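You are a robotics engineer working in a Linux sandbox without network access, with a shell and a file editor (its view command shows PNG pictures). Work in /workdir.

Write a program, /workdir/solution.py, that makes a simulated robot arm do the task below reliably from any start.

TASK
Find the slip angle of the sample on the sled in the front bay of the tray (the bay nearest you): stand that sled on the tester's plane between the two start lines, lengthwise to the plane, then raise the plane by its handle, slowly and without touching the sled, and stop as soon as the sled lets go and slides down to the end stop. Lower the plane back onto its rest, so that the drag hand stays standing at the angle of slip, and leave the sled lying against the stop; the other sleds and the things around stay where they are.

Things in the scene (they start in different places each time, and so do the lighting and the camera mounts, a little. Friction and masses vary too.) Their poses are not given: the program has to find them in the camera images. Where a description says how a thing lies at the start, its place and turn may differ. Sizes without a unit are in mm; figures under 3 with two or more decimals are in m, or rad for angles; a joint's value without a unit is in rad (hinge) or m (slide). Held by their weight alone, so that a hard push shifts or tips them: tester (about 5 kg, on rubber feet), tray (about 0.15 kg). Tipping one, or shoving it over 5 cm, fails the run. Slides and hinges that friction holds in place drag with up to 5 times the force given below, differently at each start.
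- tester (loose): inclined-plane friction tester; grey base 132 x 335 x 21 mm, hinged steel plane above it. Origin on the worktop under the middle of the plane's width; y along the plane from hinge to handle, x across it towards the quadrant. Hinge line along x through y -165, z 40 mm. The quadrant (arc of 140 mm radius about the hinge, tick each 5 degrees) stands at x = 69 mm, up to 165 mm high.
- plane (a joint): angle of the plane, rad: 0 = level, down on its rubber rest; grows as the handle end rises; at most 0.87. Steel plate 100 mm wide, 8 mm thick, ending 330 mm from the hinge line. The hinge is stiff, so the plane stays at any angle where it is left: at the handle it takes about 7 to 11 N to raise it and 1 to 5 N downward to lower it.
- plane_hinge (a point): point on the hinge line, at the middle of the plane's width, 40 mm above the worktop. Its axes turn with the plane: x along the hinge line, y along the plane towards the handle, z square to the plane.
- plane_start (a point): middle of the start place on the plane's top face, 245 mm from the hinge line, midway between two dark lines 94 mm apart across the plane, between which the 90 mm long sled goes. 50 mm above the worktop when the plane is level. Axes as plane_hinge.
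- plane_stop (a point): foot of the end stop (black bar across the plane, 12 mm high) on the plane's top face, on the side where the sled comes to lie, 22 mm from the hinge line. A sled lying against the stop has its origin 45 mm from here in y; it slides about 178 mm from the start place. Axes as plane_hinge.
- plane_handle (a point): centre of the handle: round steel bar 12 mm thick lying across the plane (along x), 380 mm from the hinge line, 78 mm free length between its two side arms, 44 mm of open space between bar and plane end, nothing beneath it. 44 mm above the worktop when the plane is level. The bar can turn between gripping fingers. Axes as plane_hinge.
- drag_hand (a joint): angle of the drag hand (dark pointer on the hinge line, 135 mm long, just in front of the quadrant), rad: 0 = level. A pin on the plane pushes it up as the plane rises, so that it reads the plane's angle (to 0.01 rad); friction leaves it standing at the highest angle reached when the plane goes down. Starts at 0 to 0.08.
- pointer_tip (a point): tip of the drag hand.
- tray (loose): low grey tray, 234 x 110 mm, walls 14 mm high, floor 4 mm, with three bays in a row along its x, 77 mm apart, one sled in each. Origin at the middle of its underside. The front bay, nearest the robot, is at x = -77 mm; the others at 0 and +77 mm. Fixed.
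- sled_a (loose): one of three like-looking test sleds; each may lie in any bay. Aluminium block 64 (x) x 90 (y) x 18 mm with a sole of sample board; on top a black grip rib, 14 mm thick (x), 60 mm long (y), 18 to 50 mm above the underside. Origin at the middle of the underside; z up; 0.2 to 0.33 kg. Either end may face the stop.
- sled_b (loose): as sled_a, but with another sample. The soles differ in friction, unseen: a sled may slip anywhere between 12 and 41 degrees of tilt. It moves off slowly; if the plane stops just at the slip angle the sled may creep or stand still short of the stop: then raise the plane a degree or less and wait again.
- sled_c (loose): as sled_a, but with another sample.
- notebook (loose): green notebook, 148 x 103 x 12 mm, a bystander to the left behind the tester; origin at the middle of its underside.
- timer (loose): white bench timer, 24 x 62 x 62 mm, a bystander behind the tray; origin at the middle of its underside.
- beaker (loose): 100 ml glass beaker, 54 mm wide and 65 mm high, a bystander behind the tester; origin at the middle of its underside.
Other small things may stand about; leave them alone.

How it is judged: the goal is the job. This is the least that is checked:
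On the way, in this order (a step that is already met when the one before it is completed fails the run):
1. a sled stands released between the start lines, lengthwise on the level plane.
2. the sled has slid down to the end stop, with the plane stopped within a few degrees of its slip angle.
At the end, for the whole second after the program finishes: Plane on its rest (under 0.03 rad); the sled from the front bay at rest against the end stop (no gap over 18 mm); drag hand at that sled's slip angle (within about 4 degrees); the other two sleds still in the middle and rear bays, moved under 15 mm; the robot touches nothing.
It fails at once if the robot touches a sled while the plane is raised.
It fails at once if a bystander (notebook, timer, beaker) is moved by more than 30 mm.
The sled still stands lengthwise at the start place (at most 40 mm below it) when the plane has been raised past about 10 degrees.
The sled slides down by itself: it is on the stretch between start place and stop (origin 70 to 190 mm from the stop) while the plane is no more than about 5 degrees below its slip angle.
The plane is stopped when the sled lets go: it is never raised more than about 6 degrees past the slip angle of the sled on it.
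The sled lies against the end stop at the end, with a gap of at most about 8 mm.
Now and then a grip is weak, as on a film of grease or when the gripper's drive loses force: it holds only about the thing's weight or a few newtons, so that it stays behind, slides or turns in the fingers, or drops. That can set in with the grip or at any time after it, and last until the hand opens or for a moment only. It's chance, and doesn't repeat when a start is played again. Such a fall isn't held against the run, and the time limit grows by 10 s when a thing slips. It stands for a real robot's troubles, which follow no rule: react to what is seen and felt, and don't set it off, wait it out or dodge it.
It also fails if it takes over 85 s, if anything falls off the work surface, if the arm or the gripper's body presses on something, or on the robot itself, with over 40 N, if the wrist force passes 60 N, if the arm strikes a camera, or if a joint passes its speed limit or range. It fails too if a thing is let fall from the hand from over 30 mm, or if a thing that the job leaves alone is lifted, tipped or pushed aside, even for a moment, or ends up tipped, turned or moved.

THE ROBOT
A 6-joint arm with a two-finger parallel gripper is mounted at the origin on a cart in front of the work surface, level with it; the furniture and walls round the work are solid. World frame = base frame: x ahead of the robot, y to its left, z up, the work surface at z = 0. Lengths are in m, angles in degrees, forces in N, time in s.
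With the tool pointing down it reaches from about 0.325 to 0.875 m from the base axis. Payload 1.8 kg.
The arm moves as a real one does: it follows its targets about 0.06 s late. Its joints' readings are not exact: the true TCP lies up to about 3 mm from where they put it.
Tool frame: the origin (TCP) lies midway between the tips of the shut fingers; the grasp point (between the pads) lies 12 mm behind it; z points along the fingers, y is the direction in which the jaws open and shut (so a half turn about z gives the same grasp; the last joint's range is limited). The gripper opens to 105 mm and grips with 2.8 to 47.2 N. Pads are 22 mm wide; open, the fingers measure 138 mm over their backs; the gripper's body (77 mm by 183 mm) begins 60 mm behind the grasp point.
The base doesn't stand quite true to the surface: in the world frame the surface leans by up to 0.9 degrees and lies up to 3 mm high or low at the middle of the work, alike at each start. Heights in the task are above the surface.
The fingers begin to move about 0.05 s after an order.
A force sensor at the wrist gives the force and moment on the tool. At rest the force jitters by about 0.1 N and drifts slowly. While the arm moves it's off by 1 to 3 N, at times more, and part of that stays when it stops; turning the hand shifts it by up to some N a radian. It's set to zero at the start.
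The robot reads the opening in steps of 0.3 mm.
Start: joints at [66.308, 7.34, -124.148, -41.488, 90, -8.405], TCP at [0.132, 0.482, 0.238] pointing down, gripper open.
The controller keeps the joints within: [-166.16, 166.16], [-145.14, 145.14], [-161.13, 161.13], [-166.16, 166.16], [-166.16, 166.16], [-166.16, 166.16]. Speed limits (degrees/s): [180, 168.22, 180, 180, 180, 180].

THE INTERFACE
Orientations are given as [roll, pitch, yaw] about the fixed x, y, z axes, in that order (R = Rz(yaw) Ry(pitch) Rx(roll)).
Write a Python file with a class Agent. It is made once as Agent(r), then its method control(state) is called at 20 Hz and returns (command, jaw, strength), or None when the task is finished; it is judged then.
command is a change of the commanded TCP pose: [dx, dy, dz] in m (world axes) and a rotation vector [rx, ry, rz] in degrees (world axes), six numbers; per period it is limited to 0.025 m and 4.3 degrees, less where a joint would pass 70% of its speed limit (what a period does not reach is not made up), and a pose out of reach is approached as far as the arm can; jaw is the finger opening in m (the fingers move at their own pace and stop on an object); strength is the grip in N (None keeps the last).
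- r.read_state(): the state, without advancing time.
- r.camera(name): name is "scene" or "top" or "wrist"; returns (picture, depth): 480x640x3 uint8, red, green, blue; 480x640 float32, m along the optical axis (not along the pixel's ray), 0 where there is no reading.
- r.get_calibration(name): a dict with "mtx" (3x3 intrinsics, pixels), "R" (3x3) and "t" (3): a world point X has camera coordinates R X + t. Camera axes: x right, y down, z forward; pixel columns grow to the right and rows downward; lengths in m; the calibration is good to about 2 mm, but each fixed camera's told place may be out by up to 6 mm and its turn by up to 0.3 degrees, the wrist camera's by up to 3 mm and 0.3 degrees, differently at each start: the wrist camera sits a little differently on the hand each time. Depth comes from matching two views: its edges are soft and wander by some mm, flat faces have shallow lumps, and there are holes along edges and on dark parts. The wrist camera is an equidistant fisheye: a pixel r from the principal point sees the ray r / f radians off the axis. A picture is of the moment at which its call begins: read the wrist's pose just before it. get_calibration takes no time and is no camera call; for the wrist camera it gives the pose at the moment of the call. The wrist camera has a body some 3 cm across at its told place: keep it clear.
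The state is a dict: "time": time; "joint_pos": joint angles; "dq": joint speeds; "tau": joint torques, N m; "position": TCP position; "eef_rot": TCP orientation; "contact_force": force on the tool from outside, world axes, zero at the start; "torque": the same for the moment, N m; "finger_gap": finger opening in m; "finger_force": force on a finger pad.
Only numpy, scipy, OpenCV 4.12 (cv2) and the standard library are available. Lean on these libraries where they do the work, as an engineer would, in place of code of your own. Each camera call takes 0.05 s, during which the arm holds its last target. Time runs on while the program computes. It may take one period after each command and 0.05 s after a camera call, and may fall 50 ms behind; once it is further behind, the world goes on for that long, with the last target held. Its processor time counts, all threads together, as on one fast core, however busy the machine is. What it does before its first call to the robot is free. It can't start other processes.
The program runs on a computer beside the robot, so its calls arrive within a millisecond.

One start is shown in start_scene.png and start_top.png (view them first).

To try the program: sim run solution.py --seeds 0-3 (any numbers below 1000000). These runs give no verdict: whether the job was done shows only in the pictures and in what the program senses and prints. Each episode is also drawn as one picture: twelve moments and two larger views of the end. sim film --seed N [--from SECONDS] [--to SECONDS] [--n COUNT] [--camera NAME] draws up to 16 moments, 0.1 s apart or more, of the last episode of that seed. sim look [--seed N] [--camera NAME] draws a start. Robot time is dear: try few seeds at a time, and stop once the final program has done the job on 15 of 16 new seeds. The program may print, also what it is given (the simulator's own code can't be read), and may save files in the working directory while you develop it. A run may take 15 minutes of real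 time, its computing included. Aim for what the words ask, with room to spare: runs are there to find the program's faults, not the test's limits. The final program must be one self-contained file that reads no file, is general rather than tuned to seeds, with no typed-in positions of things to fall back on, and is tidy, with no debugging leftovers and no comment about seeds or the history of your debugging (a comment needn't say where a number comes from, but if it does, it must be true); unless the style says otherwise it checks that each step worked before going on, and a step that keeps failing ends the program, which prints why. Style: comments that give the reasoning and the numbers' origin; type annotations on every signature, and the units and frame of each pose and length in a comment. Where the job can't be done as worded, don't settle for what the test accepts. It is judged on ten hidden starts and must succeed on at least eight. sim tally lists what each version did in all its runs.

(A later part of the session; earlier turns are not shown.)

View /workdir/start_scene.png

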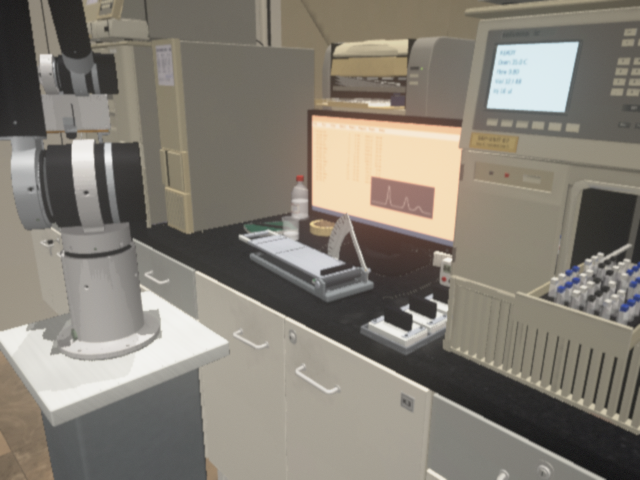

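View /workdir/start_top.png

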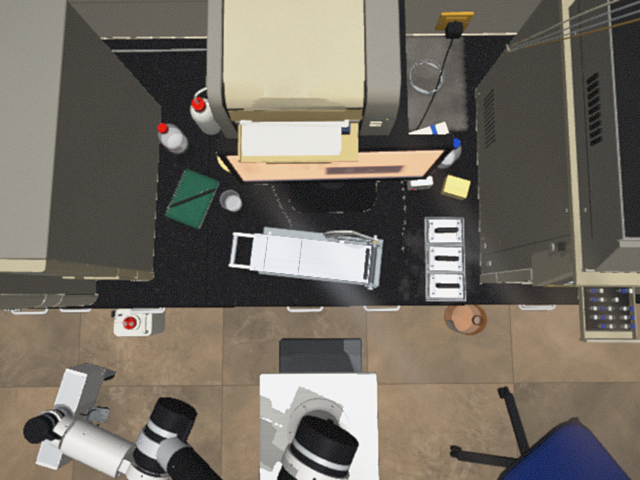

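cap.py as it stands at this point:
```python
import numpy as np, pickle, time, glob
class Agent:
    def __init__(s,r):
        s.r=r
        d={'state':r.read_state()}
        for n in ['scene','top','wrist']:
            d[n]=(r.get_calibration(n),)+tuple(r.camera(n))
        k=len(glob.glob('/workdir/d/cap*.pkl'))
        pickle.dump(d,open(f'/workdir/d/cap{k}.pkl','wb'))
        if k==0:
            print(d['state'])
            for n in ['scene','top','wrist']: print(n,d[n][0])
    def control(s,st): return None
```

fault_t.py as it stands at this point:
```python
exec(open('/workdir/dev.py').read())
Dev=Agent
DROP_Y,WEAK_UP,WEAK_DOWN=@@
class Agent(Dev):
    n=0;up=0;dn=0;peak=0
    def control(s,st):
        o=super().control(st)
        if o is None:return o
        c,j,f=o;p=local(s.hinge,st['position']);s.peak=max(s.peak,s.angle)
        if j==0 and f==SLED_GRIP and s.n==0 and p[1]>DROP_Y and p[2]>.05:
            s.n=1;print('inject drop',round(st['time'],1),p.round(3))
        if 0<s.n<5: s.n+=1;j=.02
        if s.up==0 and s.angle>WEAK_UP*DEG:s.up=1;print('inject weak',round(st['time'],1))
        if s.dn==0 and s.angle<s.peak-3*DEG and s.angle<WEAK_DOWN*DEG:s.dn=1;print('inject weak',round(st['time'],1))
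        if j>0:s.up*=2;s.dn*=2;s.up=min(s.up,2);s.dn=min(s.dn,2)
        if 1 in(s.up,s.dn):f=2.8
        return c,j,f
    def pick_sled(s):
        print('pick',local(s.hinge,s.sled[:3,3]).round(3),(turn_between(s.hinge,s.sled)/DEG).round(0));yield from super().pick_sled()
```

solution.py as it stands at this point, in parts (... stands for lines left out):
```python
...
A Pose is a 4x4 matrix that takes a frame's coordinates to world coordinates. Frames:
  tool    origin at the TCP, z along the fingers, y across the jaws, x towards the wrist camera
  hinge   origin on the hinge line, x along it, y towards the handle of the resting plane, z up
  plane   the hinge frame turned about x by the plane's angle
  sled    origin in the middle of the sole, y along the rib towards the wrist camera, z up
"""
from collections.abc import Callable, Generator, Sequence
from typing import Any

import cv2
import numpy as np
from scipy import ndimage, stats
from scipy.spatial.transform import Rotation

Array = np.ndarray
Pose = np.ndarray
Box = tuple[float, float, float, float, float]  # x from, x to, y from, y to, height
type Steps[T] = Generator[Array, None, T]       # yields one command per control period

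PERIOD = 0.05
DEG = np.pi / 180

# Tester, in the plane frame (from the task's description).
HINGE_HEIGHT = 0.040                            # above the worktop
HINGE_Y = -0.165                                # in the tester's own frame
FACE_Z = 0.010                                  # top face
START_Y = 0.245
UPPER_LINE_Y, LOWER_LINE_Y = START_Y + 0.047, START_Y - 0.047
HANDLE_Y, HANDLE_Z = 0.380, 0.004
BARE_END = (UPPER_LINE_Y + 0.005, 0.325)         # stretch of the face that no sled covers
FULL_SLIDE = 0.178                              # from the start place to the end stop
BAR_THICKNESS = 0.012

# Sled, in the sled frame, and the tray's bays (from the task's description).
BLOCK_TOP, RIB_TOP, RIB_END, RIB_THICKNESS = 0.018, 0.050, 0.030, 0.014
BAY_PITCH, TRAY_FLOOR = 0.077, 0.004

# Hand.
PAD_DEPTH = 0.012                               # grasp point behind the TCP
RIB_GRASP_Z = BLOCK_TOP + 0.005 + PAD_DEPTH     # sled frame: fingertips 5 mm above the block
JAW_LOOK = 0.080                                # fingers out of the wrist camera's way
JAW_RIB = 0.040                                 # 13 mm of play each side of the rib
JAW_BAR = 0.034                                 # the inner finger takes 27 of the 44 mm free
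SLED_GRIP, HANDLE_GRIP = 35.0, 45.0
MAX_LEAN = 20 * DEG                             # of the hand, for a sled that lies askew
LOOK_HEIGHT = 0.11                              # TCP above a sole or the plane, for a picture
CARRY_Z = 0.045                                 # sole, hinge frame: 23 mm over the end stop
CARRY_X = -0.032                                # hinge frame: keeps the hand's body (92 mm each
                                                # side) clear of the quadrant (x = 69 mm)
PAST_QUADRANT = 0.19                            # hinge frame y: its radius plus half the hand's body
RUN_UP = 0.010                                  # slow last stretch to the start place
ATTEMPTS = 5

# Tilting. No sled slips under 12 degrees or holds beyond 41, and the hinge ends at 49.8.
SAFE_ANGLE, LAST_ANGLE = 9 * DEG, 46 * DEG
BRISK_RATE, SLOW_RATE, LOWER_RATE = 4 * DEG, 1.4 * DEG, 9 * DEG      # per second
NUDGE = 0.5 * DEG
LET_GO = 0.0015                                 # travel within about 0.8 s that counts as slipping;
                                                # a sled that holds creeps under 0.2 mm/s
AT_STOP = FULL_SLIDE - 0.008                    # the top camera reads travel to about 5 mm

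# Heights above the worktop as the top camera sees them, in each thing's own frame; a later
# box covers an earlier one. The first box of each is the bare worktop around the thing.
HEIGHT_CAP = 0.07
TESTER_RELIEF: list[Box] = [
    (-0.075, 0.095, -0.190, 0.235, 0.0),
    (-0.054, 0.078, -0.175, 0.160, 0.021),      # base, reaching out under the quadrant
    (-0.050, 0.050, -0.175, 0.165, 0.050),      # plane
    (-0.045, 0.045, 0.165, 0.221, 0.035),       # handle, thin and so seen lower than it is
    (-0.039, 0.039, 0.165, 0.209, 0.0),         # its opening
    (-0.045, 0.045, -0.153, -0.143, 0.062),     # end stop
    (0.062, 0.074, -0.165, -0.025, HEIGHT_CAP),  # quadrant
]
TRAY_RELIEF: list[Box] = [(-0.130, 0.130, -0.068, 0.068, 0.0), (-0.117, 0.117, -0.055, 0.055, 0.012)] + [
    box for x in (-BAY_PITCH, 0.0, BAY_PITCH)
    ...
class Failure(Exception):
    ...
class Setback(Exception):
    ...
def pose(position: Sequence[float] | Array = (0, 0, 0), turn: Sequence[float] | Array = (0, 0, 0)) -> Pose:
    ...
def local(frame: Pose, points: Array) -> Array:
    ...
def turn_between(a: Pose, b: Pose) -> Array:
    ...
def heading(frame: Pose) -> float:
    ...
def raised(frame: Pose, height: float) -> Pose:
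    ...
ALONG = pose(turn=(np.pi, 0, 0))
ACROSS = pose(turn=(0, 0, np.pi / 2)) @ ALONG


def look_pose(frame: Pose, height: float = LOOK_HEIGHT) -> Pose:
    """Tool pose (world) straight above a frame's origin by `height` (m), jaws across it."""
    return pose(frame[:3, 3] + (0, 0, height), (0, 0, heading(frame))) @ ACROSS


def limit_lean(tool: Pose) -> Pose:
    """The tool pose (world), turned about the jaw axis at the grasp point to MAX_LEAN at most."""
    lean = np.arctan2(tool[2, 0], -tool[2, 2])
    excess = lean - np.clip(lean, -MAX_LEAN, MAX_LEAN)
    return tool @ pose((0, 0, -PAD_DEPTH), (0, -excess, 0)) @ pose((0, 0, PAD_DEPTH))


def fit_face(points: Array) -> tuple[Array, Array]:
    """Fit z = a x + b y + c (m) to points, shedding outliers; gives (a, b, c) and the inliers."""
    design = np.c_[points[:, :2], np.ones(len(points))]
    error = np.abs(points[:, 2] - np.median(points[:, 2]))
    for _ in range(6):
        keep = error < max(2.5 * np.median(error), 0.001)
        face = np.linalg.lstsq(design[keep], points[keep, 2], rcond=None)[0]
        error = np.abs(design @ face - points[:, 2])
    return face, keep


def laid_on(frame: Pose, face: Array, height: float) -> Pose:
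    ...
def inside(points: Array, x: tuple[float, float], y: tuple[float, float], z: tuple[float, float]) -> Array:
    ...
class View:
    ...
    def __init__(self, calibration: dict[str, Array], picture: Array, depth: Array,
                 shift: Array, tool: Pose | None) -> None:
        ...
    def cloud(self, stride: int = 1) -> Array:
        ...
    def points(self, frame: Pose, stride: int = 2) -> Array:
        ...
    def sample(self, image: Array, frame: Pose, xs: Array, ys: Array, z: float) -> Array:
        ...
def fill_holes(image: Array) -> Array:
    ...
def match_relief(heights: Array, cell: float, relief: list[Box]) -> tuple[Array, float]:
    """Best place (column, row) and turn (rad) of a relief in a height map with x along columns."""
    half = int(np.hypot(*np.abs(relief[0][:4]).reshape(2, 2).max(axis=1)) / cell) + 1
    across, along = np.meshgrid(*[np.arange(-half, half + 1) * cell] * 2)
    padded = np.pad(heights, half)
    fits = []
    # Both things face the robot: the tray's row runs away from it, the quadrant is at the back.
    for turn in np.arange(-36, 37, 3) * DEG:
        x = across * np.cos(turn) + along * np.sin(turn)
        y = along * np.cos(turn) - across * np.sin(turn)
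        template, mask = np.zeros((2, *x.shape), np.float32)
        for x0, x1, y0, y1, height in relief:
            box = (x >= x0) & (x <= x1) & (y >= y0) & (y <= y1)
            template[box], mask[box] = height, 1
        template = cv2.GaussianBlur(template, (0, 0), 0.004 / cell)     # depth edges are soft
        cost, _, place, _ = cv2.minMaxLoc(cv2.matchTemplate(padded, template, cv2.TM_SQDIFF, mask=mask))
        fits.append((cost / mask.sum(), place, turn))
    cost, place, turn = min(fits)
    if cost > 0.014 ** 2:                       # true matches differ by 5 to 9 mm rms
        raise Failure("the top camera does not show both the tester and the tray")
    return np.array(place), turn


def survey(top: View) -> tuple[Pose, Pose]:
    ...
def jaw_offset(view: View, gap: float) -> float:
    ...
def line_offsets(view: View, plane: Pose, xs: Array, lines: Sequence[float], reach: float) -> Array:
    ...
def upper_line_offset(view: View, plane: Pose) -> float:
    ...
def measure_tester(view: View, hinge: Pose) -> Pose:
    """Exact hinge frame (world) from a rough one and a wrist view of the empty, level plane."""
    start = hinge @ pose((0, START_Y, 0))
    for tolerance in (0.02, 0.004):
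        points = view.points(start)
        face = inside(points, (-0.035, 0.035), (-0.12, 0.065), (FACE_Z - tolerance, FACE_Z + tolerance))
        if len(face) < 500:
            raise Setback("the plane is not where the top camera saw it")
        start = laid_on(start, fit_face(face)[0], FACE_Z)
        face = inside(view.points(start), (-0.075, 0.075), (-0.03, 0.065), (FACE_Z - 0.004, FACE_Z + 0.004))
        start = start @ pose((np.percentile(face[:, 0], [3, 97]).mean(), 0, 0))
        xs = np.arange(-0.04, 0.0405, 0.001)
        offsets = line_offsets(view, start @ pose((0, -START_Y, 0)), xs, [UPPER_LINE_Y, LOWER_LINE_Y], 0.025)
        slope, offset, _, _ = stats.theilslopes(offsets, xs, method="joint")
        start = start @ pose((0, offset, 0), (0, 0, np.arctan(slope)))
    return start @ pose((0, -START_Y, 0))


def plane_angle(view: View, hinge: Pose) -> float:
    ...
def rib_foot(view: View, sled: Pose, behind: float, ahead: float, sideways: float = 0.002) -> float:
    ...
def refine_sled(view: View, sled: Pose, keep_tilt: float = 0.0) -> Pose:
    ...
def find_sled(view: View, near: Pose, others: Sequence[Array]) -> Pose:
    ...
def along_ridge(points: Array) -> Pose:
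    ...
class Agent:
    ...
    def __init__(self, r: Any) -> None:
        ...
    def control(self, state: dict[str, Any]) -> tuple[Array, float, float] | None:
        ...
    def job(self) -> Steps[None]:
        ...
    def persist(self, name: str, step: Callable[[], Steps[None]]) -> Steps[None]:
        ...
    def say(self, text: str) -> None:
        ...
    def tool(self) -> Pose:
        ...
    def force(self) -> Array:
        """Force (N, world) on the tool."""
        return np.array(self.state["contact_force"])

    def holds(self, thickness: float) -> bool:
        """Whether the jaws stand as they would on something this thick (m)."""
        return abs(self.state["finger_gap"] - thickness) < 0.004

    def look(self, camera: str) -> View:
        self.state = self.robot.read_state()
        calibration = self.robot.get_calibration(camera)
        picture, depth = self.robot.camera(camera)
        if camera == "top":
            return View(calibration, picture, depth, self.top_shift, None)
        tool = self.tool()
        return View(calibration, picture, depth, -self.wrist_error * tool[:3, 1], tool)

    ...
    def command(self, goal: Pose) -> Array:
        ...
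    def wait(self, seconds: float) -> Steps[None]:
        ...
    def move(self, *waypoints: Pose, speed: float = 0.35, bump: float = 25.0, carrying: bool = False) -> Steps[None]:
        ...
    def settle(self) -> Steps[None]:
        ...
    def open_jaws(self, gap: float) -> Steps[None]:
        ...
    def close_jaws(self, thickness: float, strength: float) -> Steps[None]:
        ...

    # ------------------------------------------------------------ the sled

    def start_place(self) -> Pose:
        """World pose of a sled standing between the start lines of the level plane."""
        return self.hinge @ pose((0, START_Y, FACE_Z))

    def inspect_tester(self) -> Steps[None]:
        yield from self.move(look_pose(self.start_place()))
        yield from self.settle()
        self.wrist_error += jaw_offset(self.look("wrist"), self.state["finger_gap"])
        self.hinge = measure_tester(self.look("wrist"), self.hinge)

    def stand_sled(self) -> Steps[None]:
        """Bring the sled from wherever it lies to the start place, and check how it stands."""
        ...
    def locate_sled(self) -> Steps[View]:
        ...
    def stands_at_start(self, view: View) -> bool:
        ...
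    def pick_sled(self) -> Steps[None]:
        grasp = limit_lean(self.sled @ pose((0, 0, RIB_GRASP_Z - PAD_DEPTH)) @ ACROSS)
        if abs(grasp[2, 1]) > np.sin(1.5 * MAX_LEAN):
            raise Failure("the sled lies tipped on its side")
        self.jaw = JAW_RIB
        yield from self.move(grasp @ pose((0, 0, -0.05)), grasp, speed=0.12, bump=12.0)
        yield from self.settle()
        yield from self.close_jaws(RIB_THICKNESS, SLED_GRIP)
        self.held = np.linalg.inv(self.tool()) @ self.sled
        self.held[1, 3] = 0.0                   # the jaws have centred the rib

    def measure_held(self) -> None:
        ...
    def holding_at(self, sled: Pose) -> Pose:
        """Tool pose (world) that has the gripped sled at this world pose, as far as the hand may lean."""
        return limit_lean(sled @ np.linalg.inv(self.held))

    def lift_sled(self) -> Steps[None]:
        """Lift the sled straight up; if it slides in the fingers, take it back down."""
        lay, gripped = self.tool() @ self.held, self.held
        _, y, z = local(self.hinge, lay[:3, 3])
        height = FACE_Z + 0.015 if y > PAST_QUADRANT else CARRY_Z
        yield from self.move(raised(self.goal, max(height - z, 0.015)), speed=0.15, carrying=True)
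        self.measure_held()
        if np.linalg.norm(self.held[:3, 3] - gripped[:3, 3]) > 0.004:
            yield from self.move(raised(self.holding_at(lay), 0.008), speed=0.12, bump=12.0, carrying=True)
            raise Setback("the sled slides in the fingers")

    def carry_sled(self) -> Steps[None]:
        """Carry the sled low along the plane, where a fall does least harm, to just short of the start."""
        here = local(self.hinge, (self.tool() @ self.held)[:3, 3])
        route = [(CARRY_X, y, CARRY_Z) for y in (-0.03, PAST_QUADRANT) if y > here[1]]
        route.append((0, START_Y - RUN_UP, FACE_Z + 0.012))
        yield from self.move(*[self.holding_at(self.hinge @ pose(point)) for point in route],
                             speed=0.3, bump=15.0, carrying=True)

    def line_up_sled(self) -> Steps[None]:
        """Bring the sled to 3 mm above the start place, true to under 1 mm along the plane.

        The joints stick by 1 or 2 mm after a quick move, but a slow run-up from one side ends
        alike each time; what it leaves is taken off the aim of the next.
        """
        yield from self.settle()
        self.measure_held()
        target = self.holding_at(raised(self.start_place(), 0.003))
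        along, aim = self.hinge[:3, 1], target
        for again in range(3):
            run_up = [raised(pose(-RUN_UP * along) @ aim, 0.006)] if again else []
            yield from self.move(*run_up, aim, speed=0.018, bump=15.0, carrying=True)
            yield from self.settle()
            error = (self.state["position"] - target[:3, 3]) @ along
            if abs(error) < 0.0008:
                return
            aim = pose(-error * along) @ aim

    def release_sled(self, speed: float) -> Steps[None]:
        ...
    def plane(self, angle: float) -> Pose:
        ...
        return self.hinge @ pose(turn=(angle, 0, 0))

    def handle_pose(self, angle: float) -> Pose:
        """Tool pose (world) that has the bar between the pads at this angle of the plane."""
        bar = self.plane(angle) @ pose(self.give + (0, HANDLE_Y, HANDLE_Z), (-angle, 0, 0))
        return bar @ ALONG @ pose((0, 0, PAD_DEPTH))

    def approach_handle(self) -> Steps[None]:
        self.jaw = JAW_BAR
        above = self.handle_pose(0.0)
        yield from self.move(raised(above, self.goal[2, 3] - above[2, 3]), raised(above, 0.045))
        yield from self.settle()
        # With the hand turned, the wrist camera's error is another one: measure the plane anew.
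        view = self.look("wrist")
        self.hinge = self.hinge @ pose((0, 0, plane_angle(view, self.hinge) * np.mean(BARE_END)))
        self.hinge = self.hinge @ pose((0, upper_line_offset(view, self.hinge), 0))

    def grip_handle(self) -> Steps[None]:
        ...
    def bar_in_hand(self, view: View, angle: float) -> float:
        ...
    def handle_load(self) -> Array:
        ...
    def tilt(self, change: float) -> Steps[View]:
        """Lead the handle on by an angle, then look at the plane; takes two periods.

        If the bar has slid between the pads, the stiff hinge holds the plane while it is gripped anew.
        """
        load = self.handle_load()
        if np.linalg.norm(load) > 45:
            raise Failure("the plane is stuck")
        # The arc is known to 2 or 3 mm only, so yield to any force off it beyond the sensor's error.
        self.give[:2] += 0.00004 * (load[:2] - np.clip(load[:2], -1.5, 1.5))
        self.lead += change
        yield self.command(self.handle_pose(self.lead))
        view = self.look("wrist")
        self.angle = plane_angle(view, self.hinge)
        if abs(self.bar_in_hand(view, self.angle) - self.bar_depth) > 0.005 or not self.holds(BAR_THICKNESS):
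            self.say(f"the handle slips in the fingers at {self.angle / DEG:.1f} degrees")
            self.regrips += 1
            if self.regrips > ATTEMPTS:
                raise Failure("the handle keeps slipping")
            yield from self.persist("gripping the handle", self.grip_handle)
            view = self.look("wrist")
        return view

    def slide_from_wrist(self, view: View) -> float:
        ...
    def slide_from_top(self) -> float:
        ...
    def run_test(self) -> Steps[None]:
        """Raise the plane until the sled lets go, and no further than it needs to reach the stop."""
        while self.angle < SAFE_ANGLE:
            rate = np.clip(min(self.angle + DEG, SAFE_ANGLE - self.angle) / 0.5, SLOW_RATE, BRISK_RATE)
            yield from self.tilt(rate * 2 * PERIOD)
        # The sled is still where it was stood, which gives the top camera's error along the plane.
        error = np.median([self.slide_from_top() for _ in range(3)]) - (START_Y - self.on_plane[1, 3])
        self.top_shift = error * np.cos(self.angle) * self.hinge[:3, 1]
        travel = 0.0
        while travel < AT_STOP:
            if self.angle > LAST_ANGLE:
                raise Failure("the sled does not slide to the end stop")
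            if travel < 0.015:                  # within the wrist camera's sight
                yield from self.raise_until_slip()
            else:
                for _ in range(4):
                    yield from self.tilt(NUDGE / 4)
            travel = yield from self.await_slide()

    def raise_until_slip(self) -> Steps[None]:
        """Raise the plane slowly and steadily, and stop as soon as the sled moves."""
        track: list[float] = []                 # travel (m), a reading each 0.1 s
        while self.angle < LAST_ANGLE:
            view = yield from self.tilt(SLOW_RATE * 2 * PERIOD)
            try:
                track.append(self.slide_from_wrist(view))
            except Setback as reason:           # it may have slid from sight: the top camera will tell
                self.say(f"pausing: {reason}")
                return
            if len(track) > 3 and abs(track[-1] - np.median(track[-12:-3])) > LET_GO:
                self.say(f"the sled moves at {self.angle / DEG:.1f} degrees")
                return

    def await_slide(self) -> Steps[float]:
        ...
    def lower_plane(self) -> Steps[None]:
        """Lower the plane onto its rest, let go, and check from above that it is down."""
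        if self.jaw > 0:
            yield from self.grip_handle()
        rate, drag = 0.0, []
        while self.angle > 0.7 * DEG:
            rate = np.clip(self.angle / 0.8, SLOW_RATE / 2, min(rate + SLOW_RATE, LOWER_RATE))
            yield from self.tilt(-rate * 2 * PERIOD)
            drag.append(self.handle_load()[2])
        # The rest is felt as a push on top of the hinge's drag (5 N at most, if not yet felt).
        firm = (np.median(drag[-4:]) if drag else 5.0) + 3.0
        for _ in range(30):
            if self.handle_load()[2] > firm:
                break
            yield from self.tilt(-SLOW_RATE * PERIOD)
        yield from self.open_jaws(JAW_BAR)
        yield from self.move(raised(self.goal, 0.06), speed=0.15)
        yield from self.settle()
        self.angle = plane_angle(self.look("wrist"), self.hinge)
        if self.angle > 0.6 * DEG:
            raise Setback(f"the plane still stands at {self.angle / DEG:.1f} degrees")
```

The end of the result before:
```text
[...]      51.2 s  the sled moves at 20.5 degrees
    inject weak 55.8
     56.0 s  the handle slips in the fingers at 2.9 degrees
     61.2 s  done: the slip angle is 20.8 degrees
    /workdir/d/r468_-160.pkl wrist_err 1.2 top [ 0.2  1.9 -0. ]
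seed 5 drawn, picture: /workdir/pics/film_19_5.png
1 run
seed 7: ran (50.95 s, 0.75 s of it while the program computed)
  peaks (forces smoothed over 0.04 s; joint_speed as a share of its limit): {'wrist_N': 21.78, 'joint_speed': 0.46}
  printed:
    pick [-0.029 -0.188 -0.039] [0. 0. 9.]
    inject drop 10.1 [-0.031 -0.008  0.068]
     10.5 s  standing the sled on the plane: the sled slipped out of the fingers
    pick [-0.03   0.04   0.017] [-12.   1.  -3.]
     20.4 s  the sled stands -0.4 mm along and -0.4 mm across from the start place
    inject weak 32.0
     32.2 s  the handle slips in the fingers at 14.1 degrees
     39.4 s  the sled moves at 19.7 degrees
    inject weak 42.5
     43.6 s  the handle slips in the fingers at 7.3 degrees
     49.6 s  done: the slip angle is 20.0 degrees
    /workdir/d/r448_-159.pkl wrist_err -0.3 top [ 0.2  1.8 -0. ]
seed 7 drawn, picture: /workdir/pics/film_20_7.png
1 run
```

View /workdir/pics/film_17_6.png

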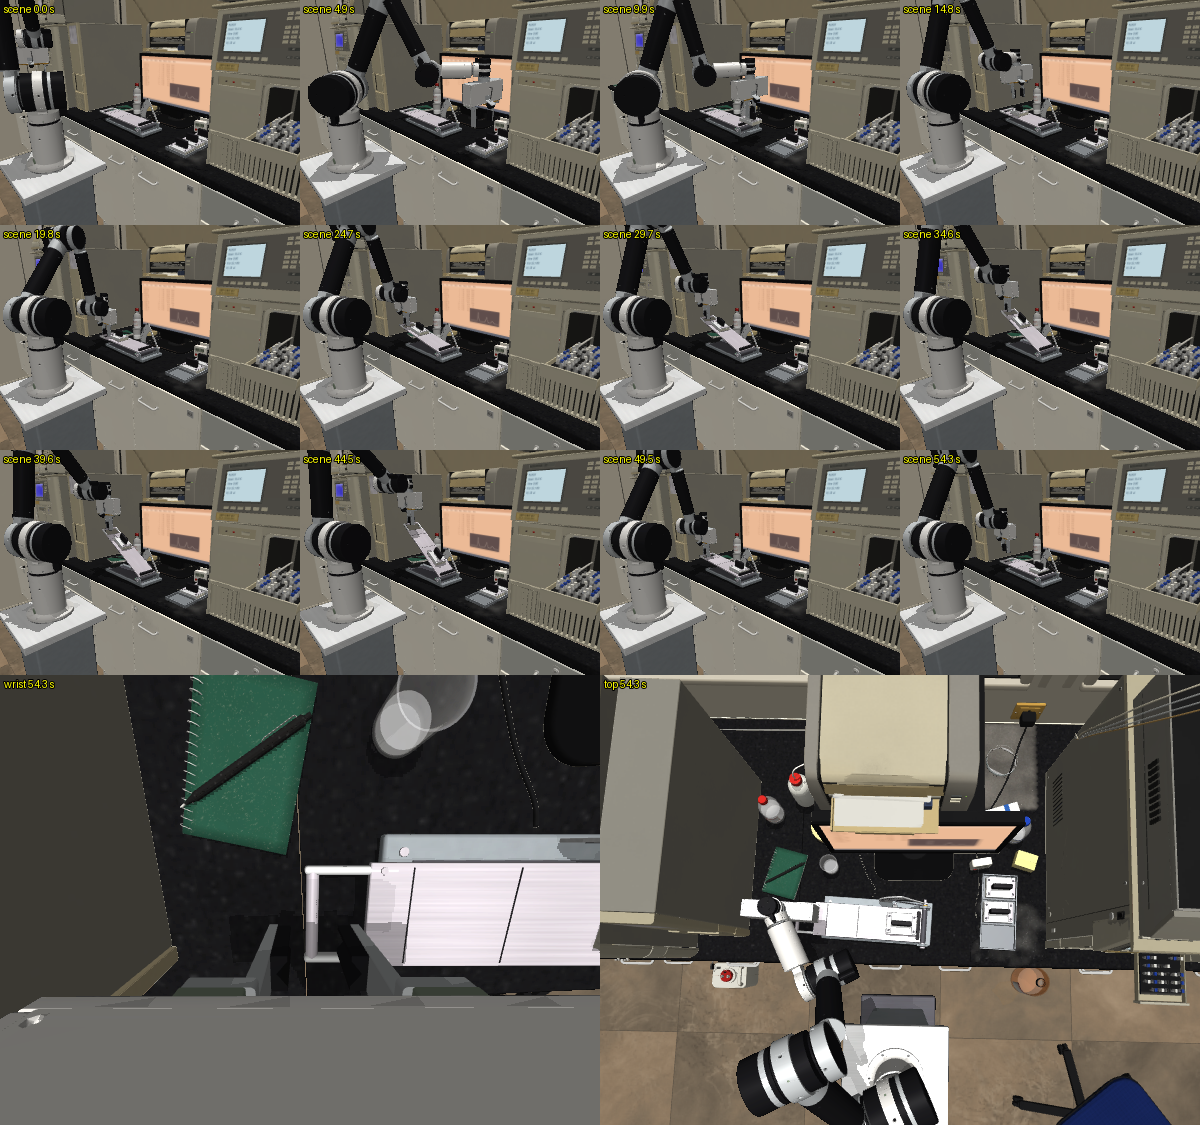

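```bash
cd /workdir; sim film --seed 5 --from 9 --to 20 --n 12 --camera scene; sim film --seed 6 --from 53 --to 54 --n 1 --camera scene; ls -t pics | head -3
```

```text
picture: /workdir/pics/part_0_5.png
picture: /workdir/pics/part_1_6.png
part_1_6.png
part_0_5.png
film_20_7.png
```

```bash
cd /workdir; python3 -c "
import cv2;i=cv2.imread('pics/part_1_6.png');print(i.shape);h,w=i.shape[:2]
i=i[:,:h*4//3];w=i.shape[1];cv2.imwrite('d/a.png',cv2.resize(i[int(h*.38):int(h*.68),int(w*.35):int(w*.65)],(1000,750),interpolation=2))"
```

View /workdir/pics/part_0_5.png

View /workdir/d/a.png

```bash
cd /workdir; cat > an2.py <<'E'
import pickle,sys,numpy as np
np.set_printoptions(suppress=True,precision=1,linewidth=170)
for f in sys.argv[1:]:
  D=pickle.load(open(f,'rb'));L=D['L'];print(f)
  q=np.array([l['joint_pos'] for l in L]);print(q.min(0),q.max(0))
  last=-9
  for l in L:
    if np.linalg.norm(l['contact_force'])>(6 if l['lead']==0 else 15) and l['time']-last>.25:last=l['time'];print(round(l['time'],2),l['contact_force'],round(l['finger_gap']*1000),round(np.degrees(l['angle']),1))
E
python3 an2.py d/r468_-160.pkl d/r478_-171.pkl d/r448_-159.pkl; cat solution.py | sed -n 330,470p
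```

```text
(450, 1200, 3)
```

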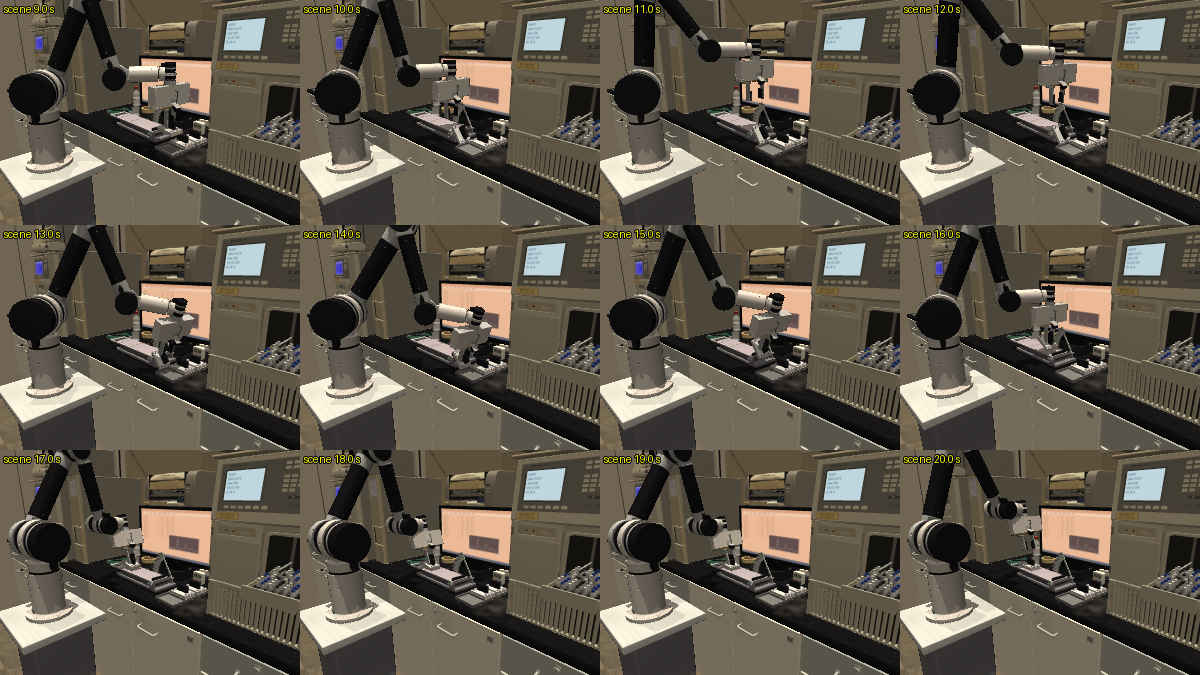

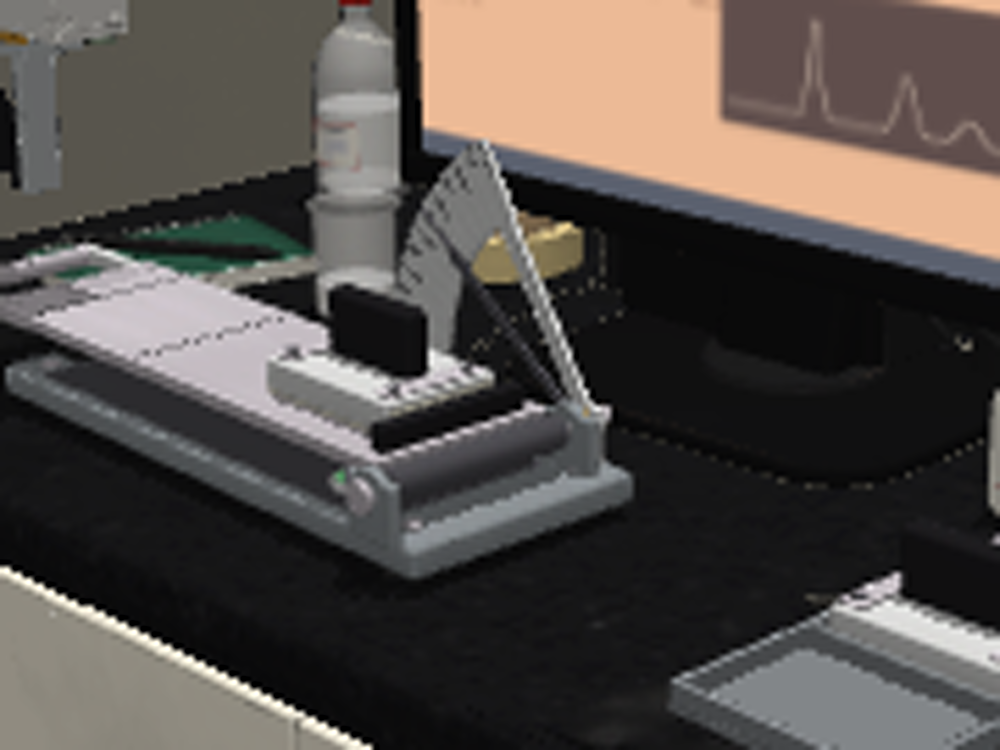

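```text
d/r468_-160.pkl
[ -42.9    1.9 -142.6  -91.9   70.5 -126.8] [  66.3   44.8 -124.2  -41.5  106.5   21.7]
7.49 [-1.2  1.7  6. ] 14 0.0
14.58 [ 7.7 -2.6 -7.3] 14 0.0
18.08 [-1.2 -2.3  6.1] 14 0.0
18.38 [-1.8 -2.   6.8] 14 0.0
18.68 [-2.  -2.3  6.8] 14 0.0
18.98 [-3.1 -0.5  8.2] 14 0.0
35.68 [-11.2  -5.9 -10.4] 11 1.4
38.53 [ 9.9  6.3 -9.8] 11 9.6
38.83 [12.8  7.6 -9.5] 11 9.9
41.43 [ -9.3  -2.  -12.1] 11 13.1
41.73 [-11.3  -3.2 -12. ] 11 13.6
42.03 [ -8.9  -2.8 -12.1] 11 14.2
43.63 [10.6  6.4 -9. ] 11 16.6
43.93 [13.8  8.3 -7.8] 11 16.9
49.13 [ 10.9  -7.4 -12.5] 11 18.3
49.43 [ 11.5  -8.4 -12.6] 11 18.5
49.73 [ 11.4  -0.3 -10.3] 11 18.9
50.03 [11.6  2.2 -9.6] 11 19.2
53.73 [-17.2  -2.6   1.3] 11 20.8
54.03 [-18.8   8.8   6.8] 11 19.1
54.33 [-17.6   2.4   5.5] 11 16.3
55.83 [15.2  7.6  5.7] 11 3.8
59.73 [-6.5 -1.5 14.5] 11 -0.0
d/r478_-171.pkl
[ -44.9    0.1 -143.6  -89.8   88.6 -131.8] [  66.3   43.4 -124.2  -41.5   90.1   15.2]
26.09 [ -9.3  -8.4 -11.5] 11 0.9
26.39 [ -3.6 -11.9 -11.8] 11 2.2
26.69 [ -0.3 -15.1 -12. ] 11 3.4
29.34 [  8.5  -8.9 -11.1] 11 4.8
29.64 [  8.8 -13.  -13.2] 11 6.1
29.94 [  7.7  -6.9 -12.1] 11 7.2
41.14 [-19.3   1.8   4.4] 11 20.5
41.44 [-22.9   7.7   7.2] 11 18.7
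41.74 [-16.3   0.7   4.8] 11 16.0
47.19 [-9.8  4.1 12.9] 11 0.0
d/r448_-159.pkl
[ -48.9    0.4 -146.4  -94.1   77.8 -144.6] [  66.3   44.2 -124.2  -41.5   90.1   23. ]
18.7 [-2.  -1.6  7.5] 14 0.0
25.65 [-11.6  -6.2 -10.8] 11 1.5
26.25 [ -3.5  -8.  -12.2] 11 4.0
26.55 [ -0.1 -10.7 -12.3] 11 5.3
26.85 [  3.  -13.9 -12.8] 11 6.5
28.2 [ 9.7  5.9 -9.9] 11 9.2
28.5 [13.1  8.3 -9.3] 11 9.6
34.8 [ 11.2  -6.5 -11.3] 11 14.1
35.1 [ 11.5  -6.5 -11.4] 11 14.4
35.4 [11.5  0.8 -9.8] 11 14.7
35.7 [12.9  4.6 -9.1] 11 15.0
42.05 [-17.8  -3.5   0.6] 11 19.9
42.35 [-19.9   8.    6.6] 11 18.1
48.15 [-8.9 -6.3 13.8] 11 0.0
    if len(profile) > 40:
        profile = np.log(ndimage.grey_closing(profile, size=21) + 10)   # wipes out the start lines
        # On a log scale, shadows reach half-way at most from the lit metal down to the rib's black.
        contrast = np.ptp(profile)
        first = int(np.argmax(profile <= profile.min() + 0.3 * contrast))
        if first > 4 and contrast > 0.35:
            near = max(first - 16, 0)
            fall = ndimage.gaussian_filter1d(profile, 2, order=1)[near:first + 4]
            return float(offsets[near + fall.argmin()])
    raise Setback("the sled's rib is not to be seen")


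def refine_sled(view: View, sled: Pose, keep_tilt: float = 0.0) -> Pose:
    """Sled pose (world) with height and tilt from the block's top, and y from the rib's foot.

    A tilt of less than `keep_tilt` (rad) from the given pose is taken for noise.
    """
    for tolerance in (0.025, 0.005):
        points = inside(view.points(sled), (-0.028, 0.028), (-0.04, 0.04), (BLOCK_TOP - tolerance, BLOCK_TOP + tolerance))
        block = points[np.abs(points[:, 0]) > 0.012]
        if len(block) < 100:
            raise Setback("the sled's block is not to be seen")
        face, inliers = fit_face(block)
        if np.hypot(*face[:2]) < keep_tilt:
            face = np.array([0, 0, np.median(block[inliers, 2])])
        sled = laid_on(sled, face, BLOCK_TOP)
    return sled @ pose((0, rib_foot(view, sled, 0.010, 0.012), 0))


def find_sled(view: View, near: Pose, others: Sequence[Array]) -> Pose:
    """World pose of the sled nearest to `near`, barring those at `others` (m, world)."""
    cell, half = 0.002, 0.16
    upright = pose(near[:3, 3], (0, 0, heading(near)))
    below_hand = local(upright, view.tool[:3, 3])[2] - 0.01
    points = inside(view.points(upright, stride=1), (-half, half), (-half, half), (-0.12, below_hand))
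    size = round(2 * half / cell)
    heights = np.full((size, size), np.nan)
    np.fmax.at(heights, tuple(((points[:, :2] + half) / cell).astype(int).T), points[:, 2])
    # A rib is a narrow ridge, 32 mm high: an opening 26 mm wide takes it off the block.
    filled = ndimage.median_filter(fill_holes(heights), 3)
    labels, count = ndimage.label((ndimage.white_tophat(filled, 13) > 0.02) & np.isfinite(heights))
    found = []
    for label in range(1, count + 1):
        cells = np.argwhere(labels == label)
        width, length = sorted(np.array(cv2.minAreaRect(cells.astype(np.float32))[1]) * cell)
        if len(cells) < 100 or not (0.008 < width < 0.026 and 0.04 < length < 0.075):
            continue
        ridge = np.c_[(cells + 0.5) * cell - half, filled[tuple(cells.T)]]
        sled = upright @ pose(np.append(ridge[:, :2].mean(axis=0), np.median(ridge[:, 2]))) @ along_ridge(ridge)
        sled = sled @ pose(turn=(np.arctan(stats.siegelslopes(ridge[:, 2], local(np.linalg.inv(upright) @ sled, ridge)[:, 1])[0]), 0, 0))
        try:
            sled = refine_sled(view, sled @ pose((0, 0, -RIB_TOP)))
        except Setback:
            continue
        top = inside(view.points(sled, stride=1), (-0.016, 0.016), (-0.04, 0.04), (RIB_TOP - 0.005, RIB_TOP + 0.005))
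        if len(top) > 100 and all(np.linalg.norm(sled[:2, 3] - other[:2]) > BAY_PITCH / 2 for other in others):
            found.append(sled @ pose((np.percentile(top[:, 0], [5, 95]).mean(), 0, 0)) @ along_ridge(top))
    if not found:
        raise Setback("no upright sled is to be seen")
    return min(found, key=lambda sled: np.linalg.norm(sled[:2, 3] - near[:2, 3]))


def along_ridge(points: Array) -> Pose:
    """The smaller turn about z that lays the y axis along a long, narrow set of points."""
    x, y = np.linalg.eigh(np.cov(points[:, :2].T))[1][:, 1]
    return pose(turn=(0, 0, np.arctan2(-x * np.sign(y), abs(y))))


# ---------------------------------------------------------------- the job

class Agent:
    """Runs the job as one generator, which yields a command for each control period."""

    def __init__(self, r: Any) -> None:
        self.robot = r
        self.state = r.read_state()
        self.jaw, self.strength = JAW_LOOK, SLED_GRIP
        self.goal = self.tool()                 # world pose to which the tool has been sent
        self.wrist_error = 0.0                  # m, tool y: see jaw_offset
        self.top_shift = np.zeros(3)            # m, world: correction of the top camera's place
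        self.hinge = np.eye(4)                  # world pose of the hinge frame
        self.sled = np.eye(4)                   # world pose of the sled where it was last known
        self.held = np.eye(4)                   # the gripped sled's pose in the tool frame
        self.bays: list[Array] = []             # m, world: the tray's bays, from front to rear
        self.on_plane = np.eye(4)               # the sled's starting pose in the plane frame
        self.angle = 0.0                        # the plane's angle as last seen
        self.lead = 0.0                         # the angle to which the hand has been sent
        self.give = np.zeros(3)                 # m, plane frame: how far the hand has yielded
        self.rest_force = np.zeros(3)           # N, world: the sensor's reading with a free hand
        self.bar_depth = 0.0                    # m, tool z: the bar's place when it was gripped
        self.regrips = 0
        self.steps = self.job()

    def control(self, state: dict[str, Any]) -> tuple[Array, float, float] | None:
        self.state = state
        try:
            return next(self.steps), self.jaw, self.strength
        except StopIteration:
            return None
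        except (Failure, Setback) as reason:
            self.say(f"giving up: {reason}")
            return None

    def job(self) -> Steps[None]:
        self.hinge, tray = survey(self.look("top"))
        bays = [tray @ pose((x, 0, TRAY_FLOOR)) for x in (-BAY_PITCH, 0, BAY_PITCH)]
        self.sled, self.bays = bays[0], [bay[:3, 3].copy() for bay in bays]
        yield from self.persist("measuring the tester", self.inspect_tester)
        yield from self.persist("standing the sled on the plane", self.stand_sled)
        yield from self.persist("finding the handle", self.approach_handle)
        yield from self.persist("gripping the handle", self.grip_handle)
        yield from self.run_test()
        slip_angle = self.angle
        yield from self.persist("lowering the plane", self.lower_plane)
        if self.slide_from_top() < AT_STOP:
            raise Failure("the sled does not lie against the end stop")
        self.say(f"done: the slip angle is {slip_angle / DEG:.1f} degrees")

    def persist(self, name: str, step: Callable[[], Steps[None]]) -> Steps[None]:
        """Repeat a step until it passes its own checks."""
        for _ in range(ATTEMPTS):
            try:
                return (yield from step())
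            except Setback as reason:
                self.say(f"{name}: {reason}")
        raise Failure(f"{name} failed {ATTEMPTS} times")

    def say(self, text: str) -> None:
        print(f"{self.state['time']:5.1f} s  {text}")

    # ------------------------------------------------------------ senses

    def tool(self) -> Pose:
        """The tool's world pose by the joints' readings."""
        return pose(self.state["position"], Rotation.from_euler("xyz", self.state["eef_rot"], degrees=True).as_rotvec())

    def force(self) -> Array:
        """Force (N, world) on the tool."""
        return np.array(self.state["contact_force"])

    def holds(self, thickness: float) -> bool:
```

```bash
cd /workdir; cat > an3.py <<'E'
from solution import *
import pickle,glob,solution
np.set_printoptions(suppress=True,precision=1,linewidth=170)
for f in ['d/r443_-62.pkl','d/r452_-80.pkl','d/r411_-170.pkl']:
  D=pickle.load(open(f,'rb'))
  for d in D['V']:
    if d['tool'] is None or d['angle']<.02:continue
    v=View.__new__(View);v.__dict__.update(d);v.grey=d['grey'].astype(np.float32);v.depth=d['depth']/1e4
    x,y,z=v.points(d['hinge'],4).T;r=np.hypot(y,z);a=np.arctan2(z,y)-FACE_Z/r
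    e=(abs(x-.01)<.025)&(r>BARE_END[0])&(r<BARE_END[1])&(a>-2*DEG)
    print(round(d['angle']/DEG,1),e.sum(),np.percentile(a[e],[2,10,25,50,75,90,98])/DEG)
o=cv2.minMaxLoc
src=open('solution.py').read().replace("    if cost > 0.014","    print(round(cost**.5*1000,1),end=' ')\n    if cost > 0.014");g={};exec(src,g)
for k in range(6):
    d=pickle.load(open(f'd/cap{k}.pkl','rb'));g['survey'](g['View'](*d['top'],np.zeros(3),None))
E
python3 an3.py
```

```text
8.5 142 [0.3 8.4 8.5 8.6 8.7 8.8 8.8]
14.4 232 [-1.7 11.1 14.4 14.5 14.6 14.6 14.7]
19.5 279 [ 1.8 19.5 19.5 19.6 19.7 19.7 19.8]
24.6 248 [ 5.  24.5 24.6 24.7 24.8 24.8 24.9]
29.9 219 [ 5.3 29.9 30.  30.  30.1 30.1 30.2]
35.3 185 [32.8 35.3 35.4 35.4 35.5 35.5 35.6]
9.2 134 [5.4 8.2 8.2 8.3 8.4 8.5 8.5]
13.8 177 [-1.8  3.7 13.9 14.  14.1 14.1 14.2]
19.7 288 [-1.6 19.7 19.8 19.8 19.9 20.  20. ]
25.4 260 [-1.3 25.2 25.5 25.6 25.6 25.7 25.7]
31.1 213 [27.2 31.1 31.2 31.3 31.3 31.4 31.4]
36.7 182 [32.9 36.6 36.6 36.7 36.7 36.8 36.9]
26.1 251 [ 5.1 25.1 25.2 25.3 25.3 25.4 25.4]
13.9 188 [-1.8  0.  13.9 14.1 14.1 14.2 14.3]
19.6 291 [-1.7 19.6 19.7 19.7 19.8 19.9 19.9]
25.2 245 [20.  25.2 25.2 25.3 25.4 25.4 25.5]
28.5 217 [24.3 28.4 28.4 28.5 28.6 28.6 28.7]
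5.2 173 [0.5 4.2 4.3 4.4 4.5 4.5 4.6]
8.2 6.1 8.3 5.0 8.8 5.0 8.6 5.3 9.6 4.9 7.7 5.0
```

```bash
cd /workdir; python3 - <<'E'
s=open('solution.py').read()
def rep(a,b):
    global s
    assert s.count(a)==1,a
    s=s.replace(a,b)
def span(a,b,new):
    global s
    i=s.index(a);j=s.index(b,i) if b else len(s);s=s[:i]+new+s[j:]
rep("from typing import Any","from typing import Any, TypeVar")
rep("type Steps[T] = Generator[Array, None, T]       #","Result = TypeVar(\"Result\")\nSteps = Generator[Array, None, Result]          #")
rep("# x from, x to, y from, y to, height","# x from, x to, y from, y to, height (m)")
rep("5 to 9 mm rms","5 to 10 mm rms")
rep("MAX_LEAN = 20 * DEG                             # of the hand, for a sled that lies askew\n",
    "MAX_LEAN = 30 * DEG                             # of the hand, for a fallen sled that lies tilted\n")
rep("4 * DEG, 1.4 * DEG, 9 * DEG ","4 * DEG, 1.4 * DEG, 8 * DEG ")
rep("NUDGE = 0.5 * DEG\n","NUDGE = 0.5 * DEG                               # for a sled that stalls on the way\n")
rep("SLED_GRIP, HANDLE_GRIP = 35.0, 45.0\n","SLED_GRIP, HANDLE_GRIP = 35.0, 45.0             # for 3 N of weight and 11 N of lift, by friction\n")
rep("BARE_END = (UPPER_LINE_Y + 0.005, 0.325)         #","BARE_END = (UPPER_LINE_Y + 0.005, 0.325)        #")
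span("def limit_lean","def fit_face",'''def lean_of(tool: Pose) -> float:
    """How far (rad) a tool pose (world) is turned about its jaw axis from pointing down."""
    return float(np.arctan2(tool[2, 0], -tool[2, 2]))


def limit_lean(tool: Pose, most: float) -> Pose:
    """The tool pose (world), turned about the grasp point to lean by `most` (rad) at most."""
    excess = lean_of(tool) - np.clip(lean_of(tool), -most, most)
    return tool @ pose((0, 0, -PAD_DEPTH), (0, -excess, 0)) @ pose((0, 0, PAD_DEPTH))


''')
rep("limit_lean(sled @ np.linalg.inv(self.held))","limit_lean(sled @ np.linalg.inv(self.held), MAX_LEAN)")
span("        grasp = limit_lean(self.sled","        self.jaw = JAW_RIB",'''        """Grip the located sled by its rib."""
        grasp = self.sled @ pose((0, 0, RIB_GRASP_Z - PAD_DEPTH)) @ ACROSS
        if abs(grasp[2, 1]) > np.sin(MAX_LEAN):
            raise Failure("the sled lies tipped on its side")
        # Room is short beside the tray, so lean only for tilt beyond what the fingertips clear.
        grasp = limit_lean(grasp, np.clip(abs(lean_of(grasp)) - 15 * DEG, 0, 20 * DEG))
''')
rep('''        _, y, z = local(self.hinge, lay[:3, 3])
        height = FACE_Z + 0.015 if y > PAST_QUADRANT else CARRY_Z
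        yield from self.move(raised(self.goal, max(height - z, 0.015)), speed=0.15, carrying=True)
''','''        rise = max(CARRY_Z - local(self.hinge, lay[:3, 3])[2], 0.015)
        yield from self.move(raised(self.goal, rise), speed=0.15, carrying=True)
''')
rep('''to just short of the start."""''','''to just short of the start."""''')
rep("route.append((0, START_Y - RUN_UP, FACE_Z + 0.012))","route.append((0, START_Y - RUN_UP, CARRY_Z))")
rep("        route = [(CARRY_X, y, CARRY_Z) for y in (-0.03, PAST_QUADRANT) if y > here[1]]\n","        # Waypoints of the sole (m, hinge frame), from just behind the hinge onwards.\n        route = [(CARRY_X, y, CARRY_Z) for y in (-0.03, PAST_QUADRANT) if y > here[1]]\n")
rep('''        for again in range(3):
            run_up = [raised(pose(-RUN_UP * along) @ aim, 0.006)] if again else []
            yield from self.move(*run_up, aim, speed=0.018, bump=15.0, carrying=True)
''','''        for _ in range(3):
            yield from self.move(raised(pose(-RUN_UP * along) @ aim, 0.008), speed=0.1, bump=15.0, carrying=True)
            yield from self.move(aim, speed=0.018, bump=15.0, carrying=True)
''')
rep('''            except Setback as reason:           # it may have slid from sight: the top camera will tell
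                self.say(f"pausing: {reason}")
                return
''','''            except Setback:                     # it may have slid from sight: the top camera will tell
                if self.slide_from_top() > travel + 0.008:
                    return
                continue
''')
rep('''    def raise_until_slip(self) -> Steps[None]:
        """Raise the plane slowly and steadily, and stop as soon as the sled moves."""''','''    def raise_until_slip(self, travel: float) -> Steps[None]:
        """Raise the plane slowly and steadily, and stop as soon as the sled moves on from `travel` (m)."""''')
rep("self.raise_until_slip()","self.raise_until_slip(travel)")
rep("            rate = np.clip(self.angle / 0.8, SLOW_RATE / 2, min(rate + SLOW_RATE, LOWER_RATE))\n","            # Speed up gently, as the springy arm would drag the tester sideways; slow down near the rest.\n            rate = np.clip(self.angle / 0.8, SLOW_RATE / 2, min(rate + SLOW_RATE / 2, LOWER_RATE))\n")
rep("            rate = np.clip(min(self.angle + DEG","            # No sled slips yet, so go briskly, easing in and out.\n            rate = np.clip(min(self.angle + DEG")
rep('''        sled = upright @ pose(np.append(ridge[:, :2].mean(axis=0), np.median(ridge[:, 2]))) @ along_ridge(ridge)
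        sled = sled @ pose(turn=(np.arctan(stats.siegelslopes(ridge[:, 2], local(np.linalg.inv(upright) @ sled, ridge)[:, 1])[0]), 0, 0))
        try:
            sled = refine_sled(view, sled @ pose((0, 0, -RIB_TOP)))
''','''        crest = pose(np.append(ridge[:, :2].mean(axis=0), np.median(ridge[:, 2]))) @ along_ridge(ridge)
        slope = stats.siegelslopes(ridge[:, 2], local(crest, ridge)[:, 1])[0]       # a fallen sled may lean
        try:
            sled = refine_sled(view, upright @ crest @ pose(turn=(np.arctan(slope), 0, 0)) @ pose((0, 0, -RIB_TOP)))
''')
rep('''        points = inside(view.points(sled), (-0.028, 0.028), (-0.04, 0.04), (BLOCK_TOP - tolerance, BLOCK_TOP + tolerance))
''','''        heights = (BLOCK_TOP - tolerance, BLOCK_TOP + tolerance)
        points = inside(view.points(sled), (-0.028, 0.028), (-0.04, 0.04), heights)
''')
rep('''        block = points[np.abs(points[:, 0]) > 0.012]\n''','''        block = points[np.abs(points[:, 0]) > 0.012]                    # clear of the rib's soft edges\n''')
rep('''    def inspect_tester(self) -> Steps[None]:
''','''    def inspect_tester(self) -> Steps[None]:
        """From above the start place, true up the wrist camera on the fingers and measure the tester."""
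''')
rep('''    def approach_handle(self) -> Steps[None]:
''','''    def approach_handle(self) -> Steps[None]:
        """Go to 45 mm above the handle of the level plane, turning the hand well above the sled."""
''')
rep('''    def look(self, camera: str) -> View:
''','''    def look(self, camera: str) -> View:
        """Take a picture, with the corrections of that camera's place found so far."""
''')
rep('''        self.give[:2] += 0.00004 *''','''        # At 0.04 mm/N a step, this is slow against the arm's own lag.
        self.give[:2] += 0.00004 *''')
rep('''        if abs(self.bar_in_hand(view''','''        # The turning bar rolls up to 3 mm along the pads; more than 5 mm is a slip.
        if abs(self.bar_in_hand(view''')
rep("    for tolerance in (0.02, 0.004):\n","    # Height and tilt from the face's depth, x from its side edges, y and turn from the lines; twice.\n    for tolerance in (0.02, 0.004):\n")
open('solution.py','w').write(s)
f=open('fault_t.py').read()
f=f.replace("        if 0<s.n<5:","        if DROP_Y>1 and j==0 and f==SLED_GRIP and s.n==0 and p[2]>0.0 and s.holds(.014):\n            s.n=2;print('inject early drop',round(st['time'],1),p.round(3))\n        if 0<s.n<5:")
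open('fault_t.py','w').write(f)
E
i=0;for a in "9,35,99" "-0.045,99,99" "-0.13,99,99"; do sed "s/@@/$a/" fault_t.py > f$i.py; sim run f$i.py --seeds $((i==0?6:i+7)); i=$((i+1)); done; awk 'length>120' solution.py
```

```text
seed 6: ran (92.07 s, 1.17 s of it while the program computed)
  peaks (forces smoothed over 0.04 s; joint_speed as a share of its limit): {'wrist_N': 20.18, 'joint_speed': 0.46}
  printed:
    pick [-0.015 -0.233 -0.039] [-0.  0.  1.]
    inject early drop 8.2 [-0.013 -0.233  0.003]
      8.5 s  standing the sled on the plane: the sled slipped out of the fingers
    pick [-0.015 -0.236 -0.039] [ 0.  0. -0.]
     21.3 s  standing the sled on the plane: the sled does not stand between the lines
    pick [-0.     0.236  0.01 ] [-0.  0.  1.]
     25.3 s  standing the sled on the plane: the sled slipped out of the fingers
    pick [-0.002  0.235  0.01 ] [-0. -0.  0.]
     36.2 s  the sled stands +0.2 mm along and +0.3 mm across from the start place
    inject weak 63.1
     63.4 s  the handle slips in the fingers at 35.2 degrees
     65.3 s  the sled moves at 35.4 degrees
    inject weak 79.6
     86.4 s  the handle slips in the fingers at -0.0 degrees
     90.7 s  done: the slip angle is 37.8 degrees
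    /workdir/d/r452_-80.pkl wrist_err 1.6 top [ 0.1  3.4 -0.1]
seed 6 drawn, picture: /workdir/pics/film_21_6.png
1 run
seed 8: stopped at 26.25 s: the arm or the gripper's body pressed on something with over 40 N (gripper body/arm wrist3 on tower_module_c1) (26.25 s, 0.78 s of it while the program computed)
  peaks (forces smoothed over 0.04 s; joint_speed as a share of its limit): {'wrist_N': 62.01, 'joint_speed': 0.45}
  printed:
    pick [-0.086 -0.266 -0.039] [ 0.  0. -9.]
    inject drop 10.1 [-0.036 -0.045  0.069]
     10.5 s  standing the sled on the plane: the sled slipped out of the fingers
    pick [-0.032 -0.041 -0.014] [36. 13. 24.]
     24.8 s  the sled stands +0.4 mm along and +1.0 mm across from the start place
seed 8 drawn, picture: /workdir/pics/film_22_8.png
1 run
seed 9: ran (64.76 s, 0.41 s of it while the program computed)
  peaks (forces smoothed over 0.04 s; joint_speed as a share of its limit): {'wrist_N': 20.3, 'joint_speed': 0.46}
  printed:
    pick [-0.041 -0.249 -0.037] [0. 0. 0.]
    inject drop 9.4 [-0.036 -0.128  0.069]
      9.8 s  standing the sled on the plane: the sled slipped out of the fingers
    pick [-0.017 -0.08  -0.041] [-0.  0. -7.]
     22.4 s  the sled stands +0.2 mm along and +0.7 mm across from the start place
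     51.1 s  the sled moves at 37.4 degrees
    inject weak 54.3
     56.9 s  the handle slips in the fingers at 12.3 degrees
     63.4 s  done: the slip angle is 37.6 degrees
    /workdir/d/r438_-15.pkl wrist_err 1.7 top [ 0.1 -1.   0. ]
seed 9 drawn, picture: /workdir/pics/film_23_9.png
1 run
```

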